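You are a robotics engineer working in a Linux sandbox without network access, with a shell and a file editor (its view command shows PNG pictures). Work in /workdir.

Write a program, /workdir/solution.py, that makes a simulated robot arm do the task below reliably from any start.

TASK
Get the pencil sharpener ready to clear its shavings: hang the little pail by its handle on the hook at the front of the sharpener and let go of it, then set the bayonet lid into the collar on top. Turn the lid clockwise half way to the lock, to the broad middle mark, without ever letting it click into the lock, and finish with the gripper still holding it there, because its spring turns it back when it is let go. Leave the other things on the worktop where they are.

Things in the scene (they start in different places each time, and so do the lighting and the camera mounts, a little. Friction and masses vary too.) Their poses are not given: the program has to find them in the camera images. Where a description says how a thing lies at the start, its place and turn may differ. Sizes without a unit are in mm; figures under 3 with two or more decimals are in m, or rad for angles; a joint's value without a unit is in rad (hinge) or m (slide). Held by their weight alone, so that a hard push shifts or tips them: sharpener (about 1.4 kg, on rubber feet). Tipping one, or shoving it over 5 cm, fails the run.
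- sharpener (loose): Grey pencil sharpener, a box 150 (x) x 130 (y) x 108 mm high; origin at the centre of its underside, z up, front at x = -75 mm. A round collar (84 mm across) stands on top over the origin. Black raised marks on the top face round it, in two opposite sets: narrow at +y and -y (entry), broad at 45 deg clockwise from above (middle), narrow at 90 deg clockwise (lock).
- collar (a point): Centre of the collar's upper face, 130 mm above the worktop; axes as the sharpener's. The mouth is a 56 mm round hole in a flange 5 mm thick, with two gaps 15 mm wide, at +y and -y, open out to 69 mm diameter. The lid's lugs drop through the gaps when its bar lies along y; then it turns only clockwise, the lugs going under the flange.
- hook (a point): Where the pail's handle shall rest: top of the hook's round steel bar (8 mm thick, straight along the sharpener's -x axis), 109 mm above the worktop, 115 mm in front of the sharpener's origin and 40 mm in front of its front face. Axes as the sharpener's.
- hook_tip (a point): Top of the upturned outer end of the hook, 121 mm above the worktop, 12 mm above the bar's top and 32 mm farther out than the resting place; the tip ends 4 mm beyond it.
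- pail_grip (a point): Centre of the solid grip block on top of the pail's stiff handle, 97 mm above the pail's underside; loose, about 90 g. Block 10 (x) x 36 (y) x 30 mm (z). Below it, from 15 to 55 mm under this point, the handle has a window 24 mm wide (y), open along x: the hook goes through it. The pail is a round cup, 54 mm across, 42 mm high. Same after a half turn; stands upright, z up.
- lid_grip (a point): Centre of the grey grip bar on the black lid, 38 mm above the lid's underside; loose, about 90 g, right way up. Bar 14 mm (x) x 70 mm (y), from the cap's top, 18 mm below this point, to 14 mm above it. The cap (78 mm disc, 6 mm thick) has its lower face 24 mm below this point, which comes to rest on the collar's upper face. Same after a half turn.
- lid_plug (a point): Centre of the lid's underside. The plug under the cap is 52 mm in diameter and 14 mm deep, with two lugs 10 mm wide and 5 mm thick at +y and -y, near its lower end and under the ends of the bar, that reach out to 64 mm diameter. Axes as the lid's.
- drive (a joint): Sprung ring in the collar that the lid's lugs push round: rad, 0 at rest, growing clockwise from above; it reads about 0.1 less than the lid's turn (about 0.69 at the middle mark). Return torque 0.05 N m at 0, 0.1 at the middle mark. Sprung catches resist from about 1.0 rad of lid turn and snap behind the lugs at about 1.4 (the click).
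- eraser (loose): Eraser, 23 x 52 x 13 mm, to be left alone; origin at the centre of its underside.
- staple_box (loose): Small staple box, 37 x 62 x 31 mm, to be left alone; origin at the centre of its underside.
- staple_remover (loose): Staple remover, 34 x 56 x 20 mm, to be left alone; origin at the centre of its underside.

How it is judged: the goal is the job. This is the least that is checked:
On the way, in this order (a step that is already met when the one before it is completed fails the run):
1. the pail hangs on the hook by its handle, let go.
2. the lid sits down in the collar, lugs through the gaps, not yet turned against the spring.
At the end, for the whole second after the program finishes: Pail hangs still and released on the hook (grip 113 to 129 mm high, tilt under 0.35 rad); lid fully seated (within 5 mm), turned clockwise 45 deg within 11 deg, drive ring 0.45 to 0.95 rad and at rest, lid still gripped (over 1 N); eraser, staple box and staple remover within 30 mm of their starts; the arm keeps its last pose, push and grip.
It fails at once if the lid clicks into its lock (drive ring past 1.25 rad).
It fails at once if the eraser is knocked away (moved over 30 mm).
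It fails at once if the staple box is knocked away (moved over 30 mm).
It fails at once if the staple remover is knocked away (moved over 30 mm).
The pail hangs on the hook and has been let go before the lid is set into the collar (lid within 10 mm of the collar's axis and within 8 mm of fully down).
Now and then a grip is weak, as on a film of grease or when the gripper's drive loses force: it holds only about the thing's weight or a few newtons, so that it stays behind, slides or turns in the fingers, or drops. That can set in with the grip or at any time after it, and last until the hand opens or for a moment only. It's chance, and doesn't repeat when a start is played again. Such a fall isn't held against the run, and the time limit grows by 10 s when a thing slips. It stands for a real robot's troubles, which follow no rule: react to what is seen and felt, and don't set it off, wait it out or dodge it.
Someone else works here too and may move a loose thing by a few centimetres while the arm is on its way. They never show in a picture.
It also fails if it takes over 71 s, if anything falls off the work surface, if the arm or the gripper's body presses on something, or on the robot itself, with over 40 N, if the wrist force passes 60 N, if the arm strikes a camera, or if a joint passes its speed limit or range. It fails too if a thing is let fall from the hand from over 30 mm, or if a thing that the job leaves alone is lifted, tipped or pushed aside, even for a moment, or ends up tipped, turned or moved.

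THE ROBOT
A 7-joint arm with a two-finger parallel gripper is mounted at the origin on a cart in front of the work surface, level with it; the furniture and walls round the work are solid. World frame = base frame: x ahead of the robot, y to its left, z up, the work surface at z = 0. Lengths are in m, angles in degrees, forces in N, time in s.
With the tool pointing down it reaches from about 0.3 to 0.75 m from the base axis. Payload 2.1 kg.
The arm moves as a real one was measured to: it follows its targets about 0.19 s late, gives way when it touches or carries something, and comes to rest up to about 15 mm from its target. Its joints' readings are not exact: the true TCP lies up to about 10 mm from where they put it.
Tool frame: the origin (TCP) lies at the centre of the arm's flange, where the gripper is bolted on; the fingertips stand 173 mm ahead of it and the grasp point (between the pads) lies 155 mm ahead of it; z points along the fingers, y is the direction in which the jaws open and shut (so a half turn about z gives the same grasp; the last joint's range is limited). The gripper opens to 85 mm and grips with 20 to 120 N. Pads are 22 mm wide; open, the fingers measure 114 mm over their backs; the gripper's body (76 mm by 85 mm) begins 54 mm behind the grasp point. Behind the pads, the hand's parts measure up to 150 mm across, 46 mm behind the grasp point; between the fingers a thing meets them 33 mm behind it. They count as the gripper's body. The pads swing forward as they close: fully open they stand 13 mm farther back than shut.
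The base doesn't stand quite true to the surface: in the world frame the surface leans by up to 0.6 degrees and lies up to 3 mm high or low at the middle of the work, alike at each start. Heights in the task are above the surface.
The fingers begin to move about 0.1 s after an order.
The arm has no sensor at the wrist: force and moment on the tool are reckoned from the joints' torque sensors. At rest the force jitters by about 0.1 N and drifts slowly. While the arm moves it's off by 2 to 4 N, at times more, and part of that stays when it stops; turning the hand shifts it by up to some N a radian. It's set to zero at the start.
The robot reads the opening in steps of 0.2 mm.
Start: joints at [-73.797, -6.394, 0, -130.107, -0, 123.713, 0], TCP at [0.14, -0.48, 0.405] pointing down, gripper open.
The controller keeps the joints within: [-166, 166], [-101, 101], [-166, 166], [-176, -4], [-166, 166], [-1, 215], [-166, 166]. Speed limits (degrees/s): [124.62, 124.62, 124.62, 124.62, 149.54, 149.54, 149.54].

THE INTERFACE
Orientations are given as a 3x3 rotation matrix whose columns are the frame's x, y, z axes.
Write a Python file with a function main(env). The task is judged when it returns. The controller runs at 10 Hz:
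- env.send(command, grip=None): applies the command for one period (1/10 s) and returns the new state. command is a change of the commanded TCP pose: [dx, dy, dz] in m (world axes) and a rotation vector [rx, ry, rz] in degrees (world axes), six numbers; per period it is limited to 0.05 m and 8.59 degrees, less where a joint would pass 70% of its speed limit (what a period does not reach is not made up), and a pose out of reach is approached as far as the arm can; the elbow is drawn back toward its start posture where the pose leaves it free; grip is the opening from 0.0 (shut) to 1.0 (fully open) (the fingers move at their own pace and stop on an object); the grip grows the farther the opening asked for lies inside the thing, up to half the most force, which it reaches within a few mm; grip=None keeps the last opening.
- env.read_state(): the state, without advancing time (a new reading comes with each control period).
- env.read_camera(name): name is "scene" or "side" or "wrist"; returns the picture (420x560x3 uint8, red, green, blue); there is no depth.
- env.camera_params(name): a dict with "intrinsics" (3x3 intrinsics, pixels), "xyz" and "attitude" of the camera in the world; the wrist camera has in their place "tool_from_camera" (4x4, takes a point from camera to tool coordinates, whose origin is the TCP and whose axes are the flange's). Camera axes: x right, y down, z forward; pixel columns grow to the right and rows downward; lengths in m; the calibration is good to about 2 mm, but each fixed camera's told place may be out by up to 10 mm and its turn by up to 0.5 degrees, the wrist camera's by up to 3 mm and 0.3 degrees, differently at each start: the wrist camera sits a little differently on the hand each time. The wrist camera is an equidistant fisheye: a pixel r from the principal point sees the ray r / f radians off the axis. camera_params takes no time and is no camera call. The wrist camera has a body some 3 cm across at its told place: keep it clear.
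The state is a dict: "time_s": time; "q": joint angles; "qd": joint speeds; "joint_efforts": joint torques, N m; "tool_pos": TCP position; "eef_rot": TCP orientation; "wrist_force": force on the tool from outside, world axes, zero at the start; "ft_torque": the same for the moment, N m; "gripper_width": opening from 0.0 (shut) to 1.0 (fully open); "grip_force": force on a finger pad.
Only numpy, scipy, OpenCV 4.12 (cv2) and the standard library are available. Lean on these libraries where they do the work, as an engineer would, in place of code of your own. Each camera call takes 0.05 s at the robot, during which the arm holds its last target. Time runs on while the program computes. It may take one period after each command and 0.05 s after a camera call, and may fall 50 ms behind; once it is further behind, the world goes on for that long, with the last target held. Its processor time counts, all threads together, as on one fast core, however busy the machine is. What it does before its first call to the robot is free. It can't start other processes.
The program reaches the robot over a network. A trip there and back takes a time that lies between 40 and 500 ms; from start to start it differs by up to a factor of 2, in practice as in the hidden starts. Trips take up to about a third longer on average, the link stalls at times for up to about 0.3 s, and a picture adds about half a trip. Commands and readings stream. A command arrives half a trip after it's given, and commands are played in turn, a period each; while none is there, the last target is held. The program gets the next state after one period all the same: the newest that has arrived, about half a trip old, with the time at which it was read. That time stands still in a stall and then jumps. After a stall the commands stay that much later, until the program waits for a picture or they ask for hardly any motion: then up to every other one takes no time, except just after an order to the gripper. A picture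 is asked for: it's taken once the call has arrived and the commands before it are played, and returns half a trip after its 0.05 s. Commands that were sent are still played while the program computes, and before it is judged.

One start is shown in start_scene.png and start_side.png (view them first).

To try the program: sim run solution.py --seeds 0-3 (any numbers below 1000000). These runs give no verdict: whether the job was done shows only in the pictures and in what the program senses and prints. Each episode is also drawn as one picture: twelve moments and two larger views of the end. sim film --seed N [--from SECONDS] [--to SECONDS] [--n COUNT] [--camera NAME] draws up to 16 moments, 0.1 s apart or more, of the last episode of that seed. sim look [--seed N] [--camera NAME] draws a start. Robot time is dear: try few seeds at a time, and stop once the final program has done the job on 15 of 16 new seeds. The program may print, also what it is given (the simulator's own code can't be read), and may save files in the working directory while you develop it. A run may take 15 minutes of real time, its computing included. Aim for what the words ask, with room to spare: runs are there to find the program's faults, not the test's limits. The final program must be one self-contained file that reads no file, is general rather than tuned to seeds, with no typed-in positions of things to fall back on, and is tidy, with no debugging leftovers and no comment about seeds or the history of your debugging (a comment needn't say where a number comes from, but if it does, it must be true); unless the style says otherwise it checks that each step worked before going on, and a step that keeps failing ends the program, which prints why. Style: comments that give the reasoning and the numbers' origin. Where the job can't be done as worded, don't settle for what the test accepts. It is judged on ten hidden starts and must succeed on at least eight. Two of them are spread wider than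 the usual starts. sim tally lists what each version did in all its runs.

View /workdir/start_scene.png

View /workdir/start_side.png

```bash
cd /workdir; ls -la; sim --help; sim run --help; sim film --help; sim look --help; nproc; python3 -V
```

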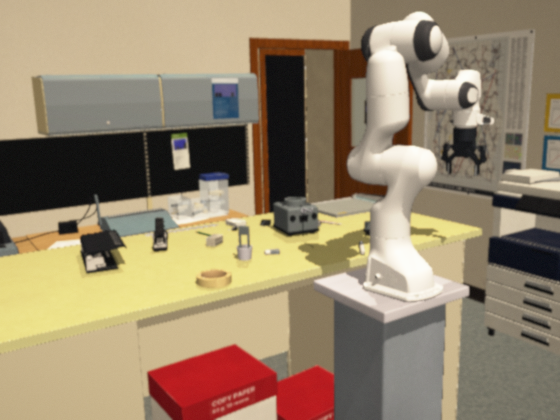

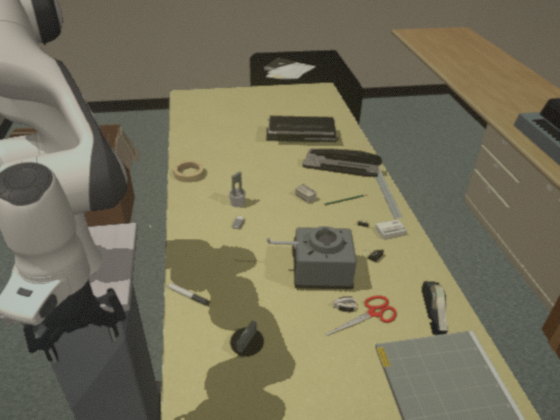

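```text
total 652
drwxr-xr-x  3 agent agent   4096 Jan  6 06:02 .
drwxr-xr-x 23 root  root    4096 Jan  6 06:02 ..
drwxr-xr-x  2 agent agent   4096 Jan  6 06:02 pics
-rw-r--r--  1 agent agent 311526 Jan  1  1970 start_scene.png
-rw-r--r--  1 agent agent 339284 Jan  1  1970 start_side.png
usage: sim [-h] {run,look,film,tally} ...

positional arguments:
  {run,look,film,tally}

options:
  -h, --help            show this help message and exit
usage: sim run [-h] [--seeds SEEDS] [--film] program

positional arguments:
  program

options:
  -h, --help     show this help message and exit
  --seeds SEEDS
  --film
usage: sim film [-h] [--seed SEED] [--from START] [--to STOP] [--n N]
                [--camera CAMERA]

options:
  -h, --help       show this help message and exit
  --seed SEED
  --from START
  --to STOP
  --n N
  --camera CAMERA
usage: sim look [-h] [--seed SEED] [--camera CAMERA]

options:
  -h, --help       show this help message and exit
  --seed SEED
  --camera CAMERA
4
Python 3.13.15
```

```bash
cd /workdir; for s in 0 1 2 3 4 5; do sim look --seed $s --camera side; sim look --seed $s --camera scene; done; sim look --seed 0 --camera wrist; ls pics; python3 -c "import cv2,scipy,numpy;print(cv2.__version__,scipy.__version__,numpy.__version__)"; pip list 2>/dev/null
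```

```text
picture: /workdir/pics/look_1.png
picture: /workdir/pics/look_2.png
picture: /workdir/pics/look_3.png
picture: /workdir/pics/look_4.png
picture: /workdir/pics/look_5.png
picture: /workdir/pics/look_6.png
picture: /workdir/pics/look_7.png
picture: /workdir/pics/look_8.png
picture: /workdir/pics/look_9.png
picture: /workdir/pics/look_10.png
picture: /workdir/pics/look_11.png
picture: /workdir/pics/look_12.png
picture: /workdir/pics/look_13.png
look_1.png
look_10.png
look_11.png
look_12.png
look_13.png
look_2.png
look_3.png
look_4.png
look_5.png
look_6.png
look_7.png
look_8.png
look_9.png
4.12.0 1.16.1 2.3.5
```

```bash
cd /workdir; mkdir -p dev; python3 -c "
import cv2,numpy as np
I=[cv2.imread(f'pics/look_{i}.png') for i in range(1,14)]
print([i.shape for i in I])
cv2.imwrite('dev/a.png',np.vstack([np.hstack(I[0:6:2]),np.hstack(I[6:12:2])]))
cv2.imwrite('dev/b.png',np.vstack([np.hstack(I[1:6:2]),np.hstack(I[7:12:2])]))
"
```

View /workdir/dev/a.png

View /workdir/dev/b.png

View /workdir/pics/look_13.png

```text
[(420, 560, 3), (420, 560, 3), (420, 560, 3), (420, 560, 3), (420, 560, 3), (420, 560, 3), (420, 560, 3), (420, 560, 3), (420, 560, 3), (420, 560, 3), (420, 560, 3), (420, 560, 3), (420, 560, 3)]
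```

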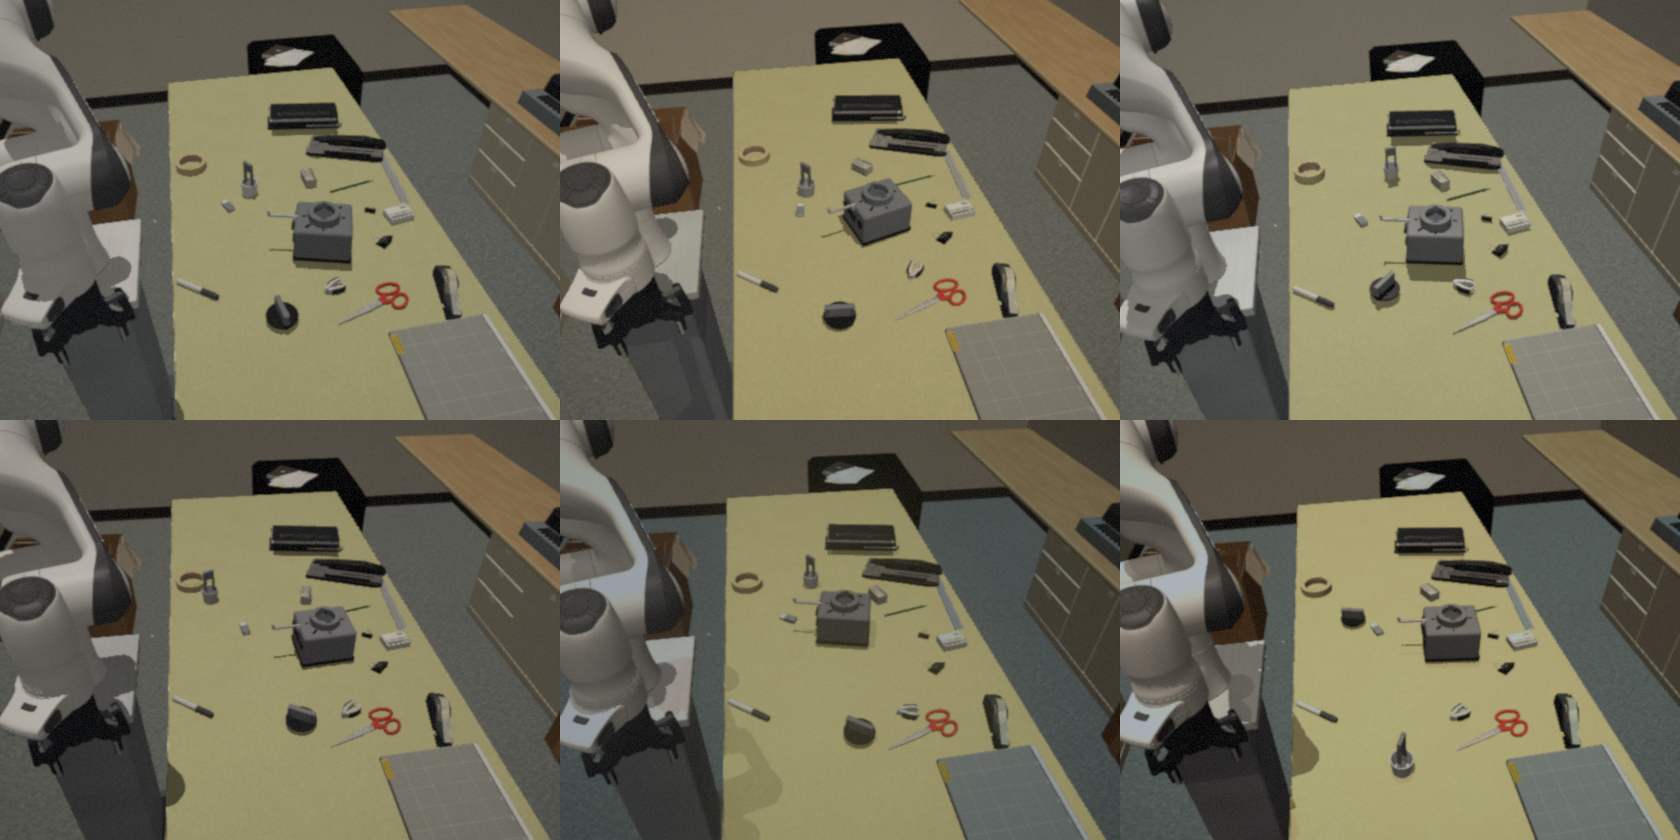

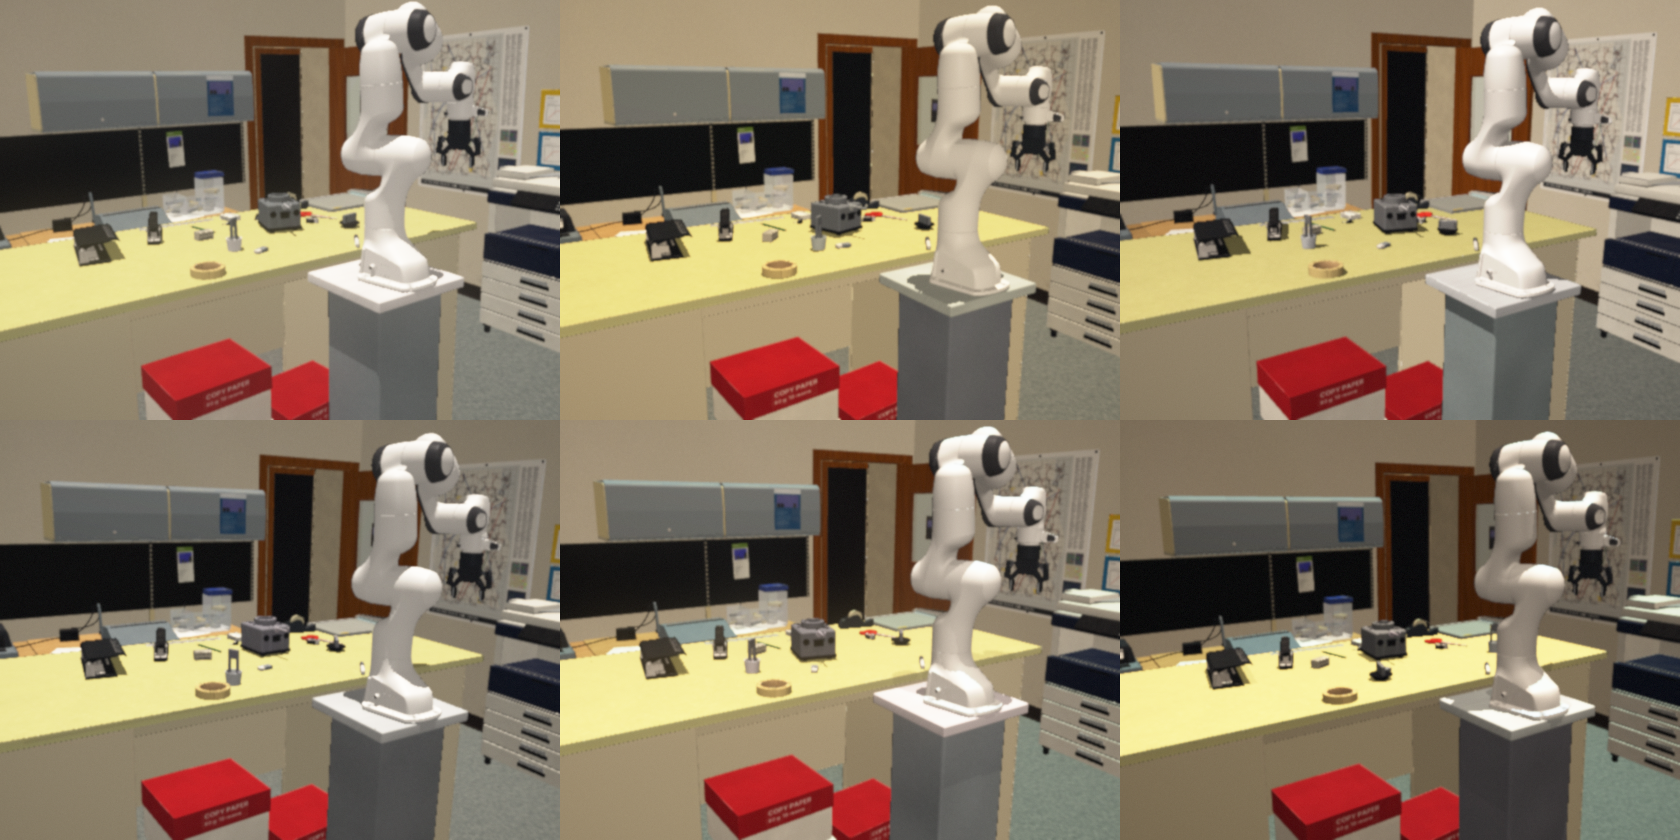

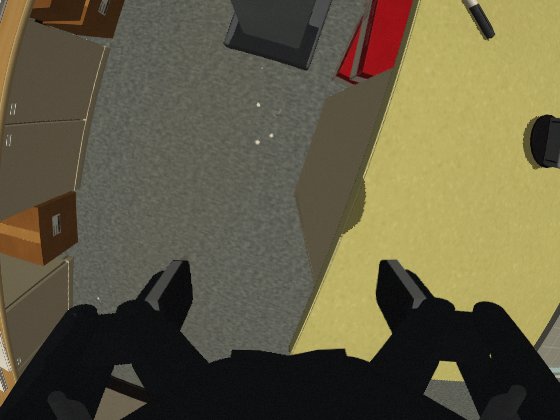

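```bash
cd /workdir; cat > dev/probe.py <<'E'
import numpy as np, pickle, time
from scipy.spatial.transform import Rotation as Ro
np.set_printoptions(precision=4,suppress=True)
def main(env):
    s=env.read_state(); print(s)
    P={n:env.camera_params(n) for n in ('scene','side','wrist')}; print(P)
    log=[];pics=[]
    def snap(n):
        a=env.read_state(); im=env.read_camera(n); b=env.read_state(); pics.append((n,im,a,b)); print(n,a['time_s'],b['time_s'])
    snap('side');snap('scene');snap('wrist')
    env.send(np.zeros(6))
    pickle.dump((P,pics,log),open('/workdir/dev/p0.pkl','wb'))
E
sim run dev/probe.py --seeds 0; ls dev pics
```

```text
seed 0: ran (1.92 s)
  peaks (forces smoothed over 0.04 s; joint_speed as a share of its limit): {'wrist_N': 0.1, 'joint_speed': 0.0}
  printed:
    {'time_s': 0.0, 'q': array([ -73.797 ,   -6.4113,    0.0001, -130.1113,    0.    ,  123.711 ,
              0.0001]), 'qd': array([-0.041 ,  0.0043, -0.0215,  0.0069,  0.0242,  0.0476, -0.0196]), 'joint_efforts': array([ -0.2402, -26.0784,  -0.3698,  22.4172,   0.5804,   2.4359,
             0.0152]), 'tool_pos': array([ 0.1395, -0.4801,  0.4048]), 'eef_rot': array([[ 0.279 , -0.9603,  0.0001],
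           [-0.9603, -0.279 , -0.0002],
           [ 0.0002,  0.    , -1.    ]]), 'wrist_force': array([0., 0., 0.]), 'ft_torque': array([-0.0022, -0.0014, -0.0033]), 'grip_force': 0.0, 'gripper_width': 1.0005152224824356}
    {'scene': {'intrinsics': array([[557.7508,   0.    , 277.3804],
           [  0.    , 557.7508, 209.779 ],
           [  0.    ,   0.    ,   1.    ]]), 'xyz': array([-1.1096,  1.06  ,  0.5157]), 'attitude': array([[-0.5523, -0.1582,  0.8185],
           [-0.8328,  0.1493, -0.5331],
           [-0.0379, -0.9761, -0.2142]])}, 'side': {'intrinsics': array([[482.6676,   0.    , 280.7869],
           [  0.    , 482.6676, 204.6407],
           [  0.    ,   0.    ,   1.    ]]), 'xyz': array([ 0.3604, -1.0013,  0.9107]), 'attitude': array([[ 0.9819, -0.129 ,  0.1387],
           [-0.1887, -0.6059,  0.7729],
           [-0.0157, -0.7851, -0.6192]])}, 'wrist': {'intrinsics': array([[325.1923,   0.    , 279.8043],
           [  0.    , 325.1923, 206.9757],
           [  0.    ,   0.    ,   1.    ]]), 'tool_from_camera': array([[-0.0003,  0.9633,  0.2683, -0.069 ],
           [-1.    , -0.0002, -0.0004,  0.0005],
           [-0.0003, -0.2683,  0.9633,  0.0321],
           [ 0.    ,  0.    ,  0.    ,  1.    ]])}}
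    side 0.0 0.1167
    scene 0.1167 0.2667
    wrist 0.2667 0.4417
seed 0 drawn, picture: /workdir/pics/film_1_0.png
1 run
dev:
a.png
b.png
p0.pkl
probe.py

pics:
film_1_0.png
look_1.png
look_10.png
look_11.png
look_12.png
look_13.png
look_2.png
look_3.png
look_4.png
look_5.png
look_6.png
look_7.png
look_8.png
look_9.png
```

```bash
cd /workdir; cat > dev/bp.py <<'E'
import pickle,numpy as np,cv2
P,pics,_=pickle.load(open('dev/p0.pkl','rb'))
c=P['side']
def bp(u,v,z):
    d=c['attitude']@np.linalg.solve(c['intrinsics'],[u,v,1]); return (c['xyz']+d*(z-c['xyz'][2])/d[2]).round(3)
print('collar',bp(324,211,.13),'pail',bp(249,190,.02),'lid',bp(282,317,.02))
for n,u,v in [('tape',191,165),('punch',303,118),('stapler',345,150),('pen',197,290),('sciss',385,295),('mat',392,333),('st2',447,290),('box',398,213),('edge',174,400),('edge',170,85),('far',335,70),('far',550,400)]: print(n,bp(u,v,0))
cv2.imwrite('dev/a.png',cv2.resize(pics[0][1][80:380,150:480,::-1],None,fx=3,fy=3,interpolation=cv2.INTER_CUBIC))
E
python3 dev/bp.py
```

View /workdir/dev/a.png

```text
collar [ 0.639 -0.076  0.13 ] pail [0.477 0.203 0.02 ] lid [ 0.484 -0.3    0.02 ]
tape [0.305 0.414 0.   ]
punch [0.754 0.658 0.   ]
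stapler [0.846 0.395 0.   ]
pen [ 0.295 -0.159 -0.   ]
sciss [ 0.747 -0.269  0.   ]
mat [ 0.722 -0.379 -0.   ]
st2 [ 0.902 -0.285  0.   ]
box [0.897 0.024 0.   ]
edge [ 0.233 -0.446  0.   ]
edge [0.242 1.089 0.   ]
far [1.006 1.084 0.   ]
far [ 0.971 -0.595  0.   ]
```

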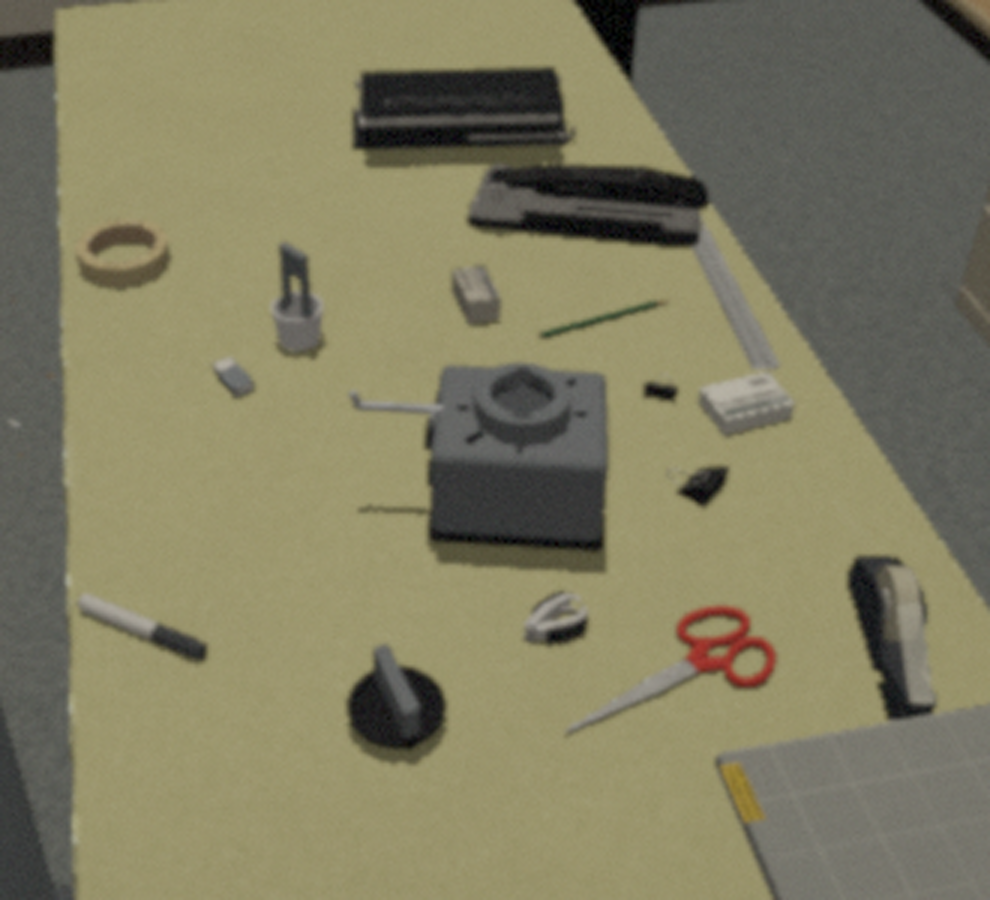

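```bash
cd /workdir; cat > dev/probe.py <<'E'
import numpy as np, pickle, time
from scipy.spatial.transform import Rotation as Ro
np.set_printoptions(precision=4,suppress=True)
def Rd(y): return Ro.from_euler('z',y,degrees=True).as_matrix()@np.diag([1.,-1,-1])
def main(env):
    s=env.read_state()
    P={n:env.camera_params(n) for n in ('scene','side','wrist')}
    log=[];pics=[]
    C=dict(p=s['tool_pos'].copy(),R=s['eef_rot'].copy())
    def snap(n='wrist'):
        a=env.read_state(); im=env.read_camera(n); b=env.read_state(); pics.append((n,im,a,b,len(log)))
    def step(p,R,g=None):
        s=env.send(np.r_[p-C['p'],Ro.from_matrix(R@C['R'].T).as_rotvec(degrees=True)],g); C['p']=p;C['R']=R; log.append((p,R,s)); return s
    def move(p,y,hold=8,g=None):
        p=np.array(p,float);p0=C['p'];R0=C['R'];rv=Ro.from_matrix(Rd(y)@R0.T).as_rotvec()
        n=int(max(4,np.linalg.norm(p-p0)/.02,np.degrees(np.linalg.norm(rv))/4.5))+1
        for i in range(1,n+1):
            u=i/n;u=u*u*(3-2*u); step(p0+(p-p0)*u,Ro.from_rotvec(rv*u).as_matrix()@R0,g)
        for i in range(hold): s=step(C['p'],C['R'])
        print(round(s['time_s'],2),(s['tool_pos']-p)*1000,Ro.from_matrix(s['eef_rot']@C['R'].T).as_rotvec(degrees=True),s['wrist_force'])
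    snap('side');snap('scene')
    move([.42,-.2,.5],-20);snap()
    move([.48,0,.55],0);snap()
    move([.477,.203,.36],15);snap()
    move([.477,.203,.30],15);snap()
    move([.44,.203,.30],70);snap()
    move([.55,-.076,.42],0);snap()
    move([.47,-.076,.32],0);snap()
    move([.52,-.076,.32],0);snap()
    move([.639,-.076,.38],-45);snap()
    move([.639,-.076,.38],-90);snap()
    move([.639,-.076,.33],-90);snap()
    move([.484,-.3,.33],-70);snap()
    move([.484,-.3,.25],-70);snap()
    move([.484,-.3,.25],-70,g=0.0);snap()
    move([.484,-.3,.25],-70,g=0.4);snap()
    for d in ([.002,0,0],[.002,0,0],[0,.002,0],[0,.002,0],[0,0,.002],[0,0,.002],[-.004,0,0],[0,-.004,0],[0,0,-.004]): move(C['p']+d,-70,hold=6)
    pickle.dump((P,pics,log),open('/workdir/dev/p1.pkl','wb'))
E
sim run dev/probe.py --seeds 0; python3 -c "
import pickle,cv2,numpy as np
P,pics,log=pickle.load(open('dev/p1.pkl','rb'))
I=[p[1][...,::-1] for p in pics[2:]]
cv2.imwrite('dev/a.png',np.vstack([np.hstack(I[0:3]),np.hstack(I[3:6]),np.hstack(I[6:9])]))
cv2.imwrite('dev/b.png',np.vstack([np.hstack(I[9:12]),np.hstack(I[12:15])]))
"
```

View /workdir/dev/a.png

View /workdir/dev/b.png

```text
seed 0: ran (41.89 s)
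  peaks (forces smoothed over 0.04 s; joint_speed as a share of its limit): {'wrist_N': 2.37, 'joint_speed': 0.42}
  printed:
    3.19 [-3.1161  2.1619 -4.1712] [-0.4233 -0.6624 -0.8813] [-6.8571 -2.3759 -1.1803]
    5.28 [-3.5262 -1.4278 -4.6546] [ 0.0732 -0.7413  0.6474] [-10.302   -5.0341  -0.6243]
    7.67 [-2.4457 -2.8351 -1.9293] [0.4675 1.0167 0.3001] [-9.3427 -6.1568 -0.7739]
    9.13 [-0.1233 -1.9463 -2.6367] [0.3527 1.0909 0.4694] [-10.9777  -6.649   -0.1751]
    11.43 [ 4.3397  1.6475 -3.5958] [-0.4961  0.9101 -0.8667] [ -8.7984 -13.5448  -1.6163]
    14.17 [-4.7556 -0.0956 -2.9027] [-0.6409 -0.6367  1.0346] [-9.9592 -4.0535 -0.4763]
    15.84 [ 4.769  -0.4458 -2.9841] [ 0.0192  1.013  -0.08  ] [-8.7415 -4.1874 -1.1575]
    17.34 [-4.703   0.1242 -1.857 ] [-0.6336 -0.4269  0.6989] [-9.5144 -5.1146 -0.4304]
    19.41 [-5.0539 -0.7952 -2.4238] [-0.7253 -0.493   1.0353] [-4.4706 -0.4657 -1.1828]
    21.41 [-5.1997 -0.796  -2.3608] [-0.6839 -0.4302  0.9906] [ 0.8731 -0.0732  0.0109]
    22.88 [-0.2734 -0.5188 -3.2119] [-0.3471  0.9858  0.8941] [ 2.1036  0.442  -0.6676]
    25.38 [ 5.0576 -1.7739 -4.2267] [ 0.1793  1.1067 -0.7133] [-0.7464  0.1293 -0.9276]
    26.92 [-0.7943  1.945  -4.5707] [-0.0109  1.1019 -0.6156] [-1.3409 -0.6015 -0.8768]
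    28.42 [-0.7429  1.9008 -4.7521] [ 0.3395  0.8535 -0.679 ] [-1.2464  0.0825 -0.7802]
    30.15 [-0.741   1.8915 -4.8496] [ 0.5701  0.7116 -0.7194] [-0.8262  0.2218 -0.7811]
    31.65 [-1.5205  2.2573 -3.9788] [ 0.6309  0.5186 -0.6453] [-0.2442 -0.1011 -0.6976]
    32.74 [-2.1817  2.6017 -2.9543] [ 0.6183  0.3489 -0.5509] [-0.7256  0.1948 -0.6043]
    33.85 [-1.4452  1.813  -2.969 ] [ 0.6485  0.3334 -0.3812] [-0.7993  0.4694 -0.4101]
    34.92 [-0.7047  1.0352 -2.9781] [ 0.6789  0.3167 -0.2301] [-0.4111  0.1391  0.3452]
    36.05 [-0.6669  1.0989 -4.9787] [ 0.6743  0.3197 -0.2131] [-0.6318 -0.0461  0.3671]
    37.14 [-0.4369  1.0497 -6.2901] [ 0.634  0.255 -0.2  ] [-0.5631  0.2291  0.3314]
    38.25 [ 2.5825 -0.6827 -5.8807] [ 0.5955  0.2296 -0.373 ] [-0.9175  0.0596  0.1288]
    39.35 [ 0.9491  0.6542 -5.8801] [ 0.5667  0.2462 -0.6437] [-0.7678  1.6281 -0.2288]
    40.45 [ 0.9499  0.6556 -1.8802] [ 0.5581  0.2515 -0.631 ] [-0.749   1.7754 -0.1794]
seed 0 drawn, picture: /workdir/pics/film_2_0.png
1 run
```

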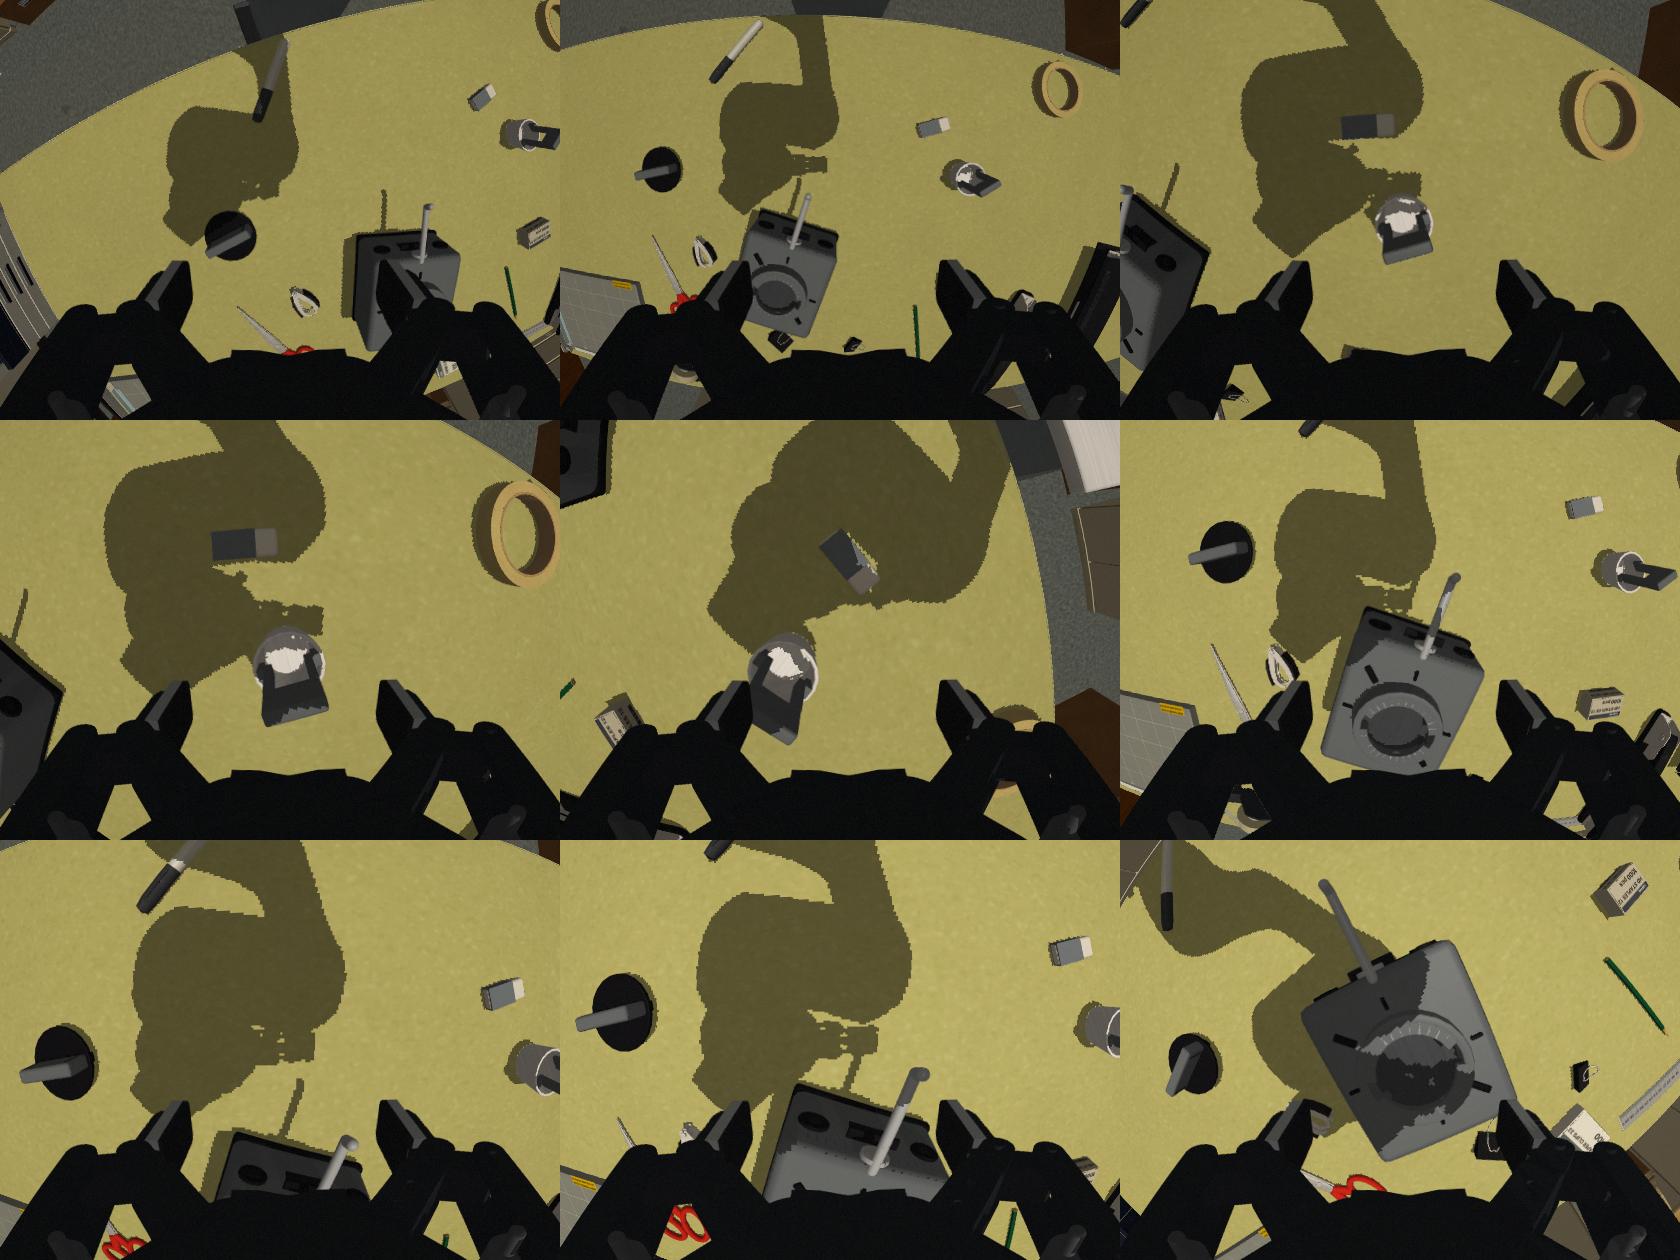

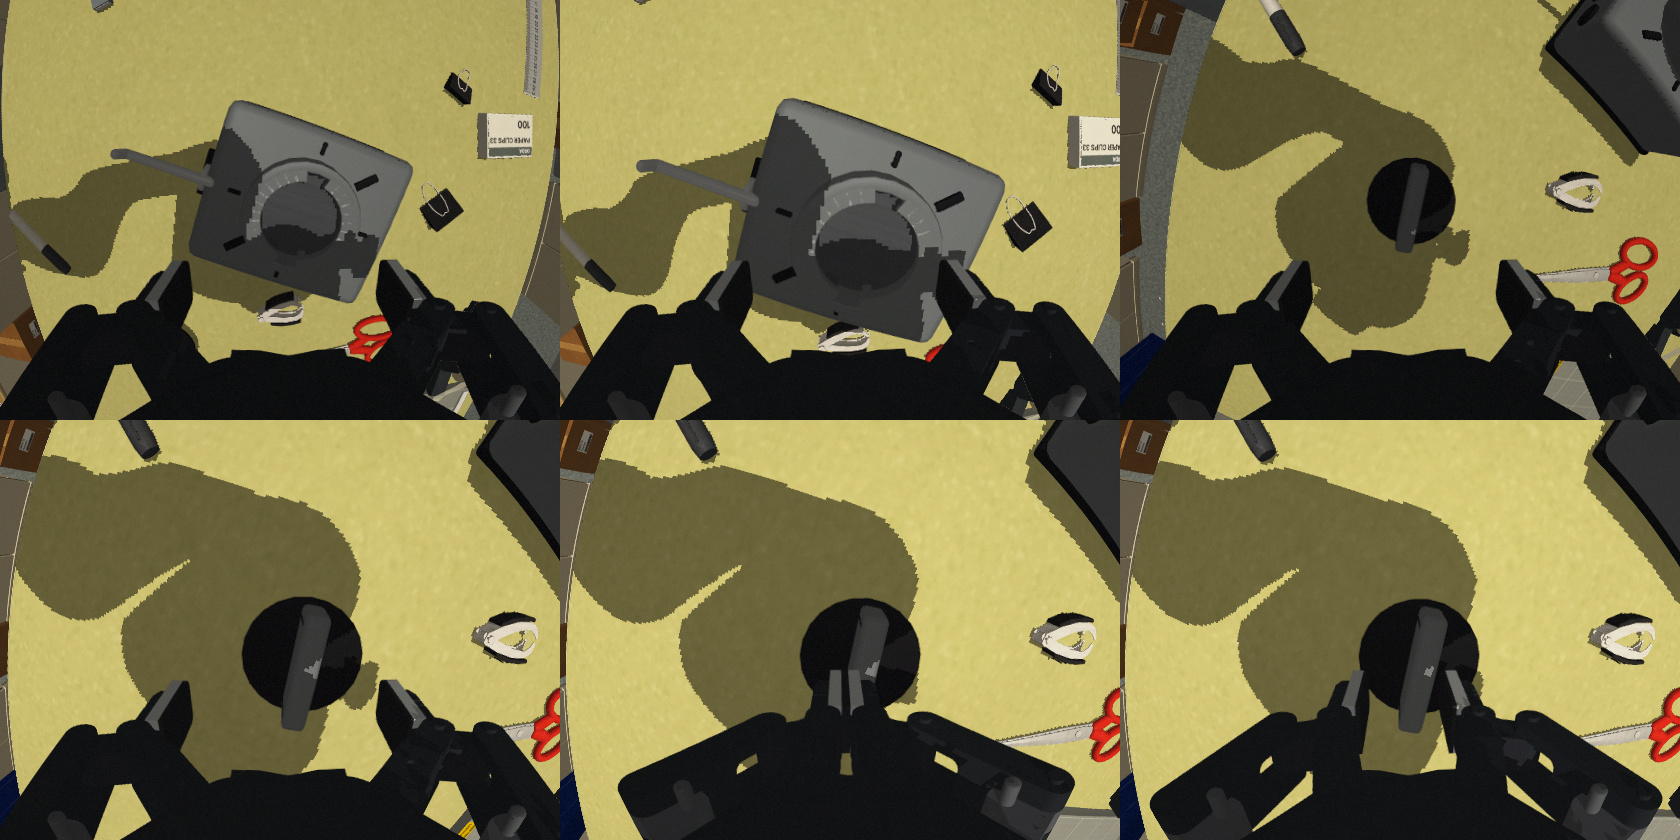

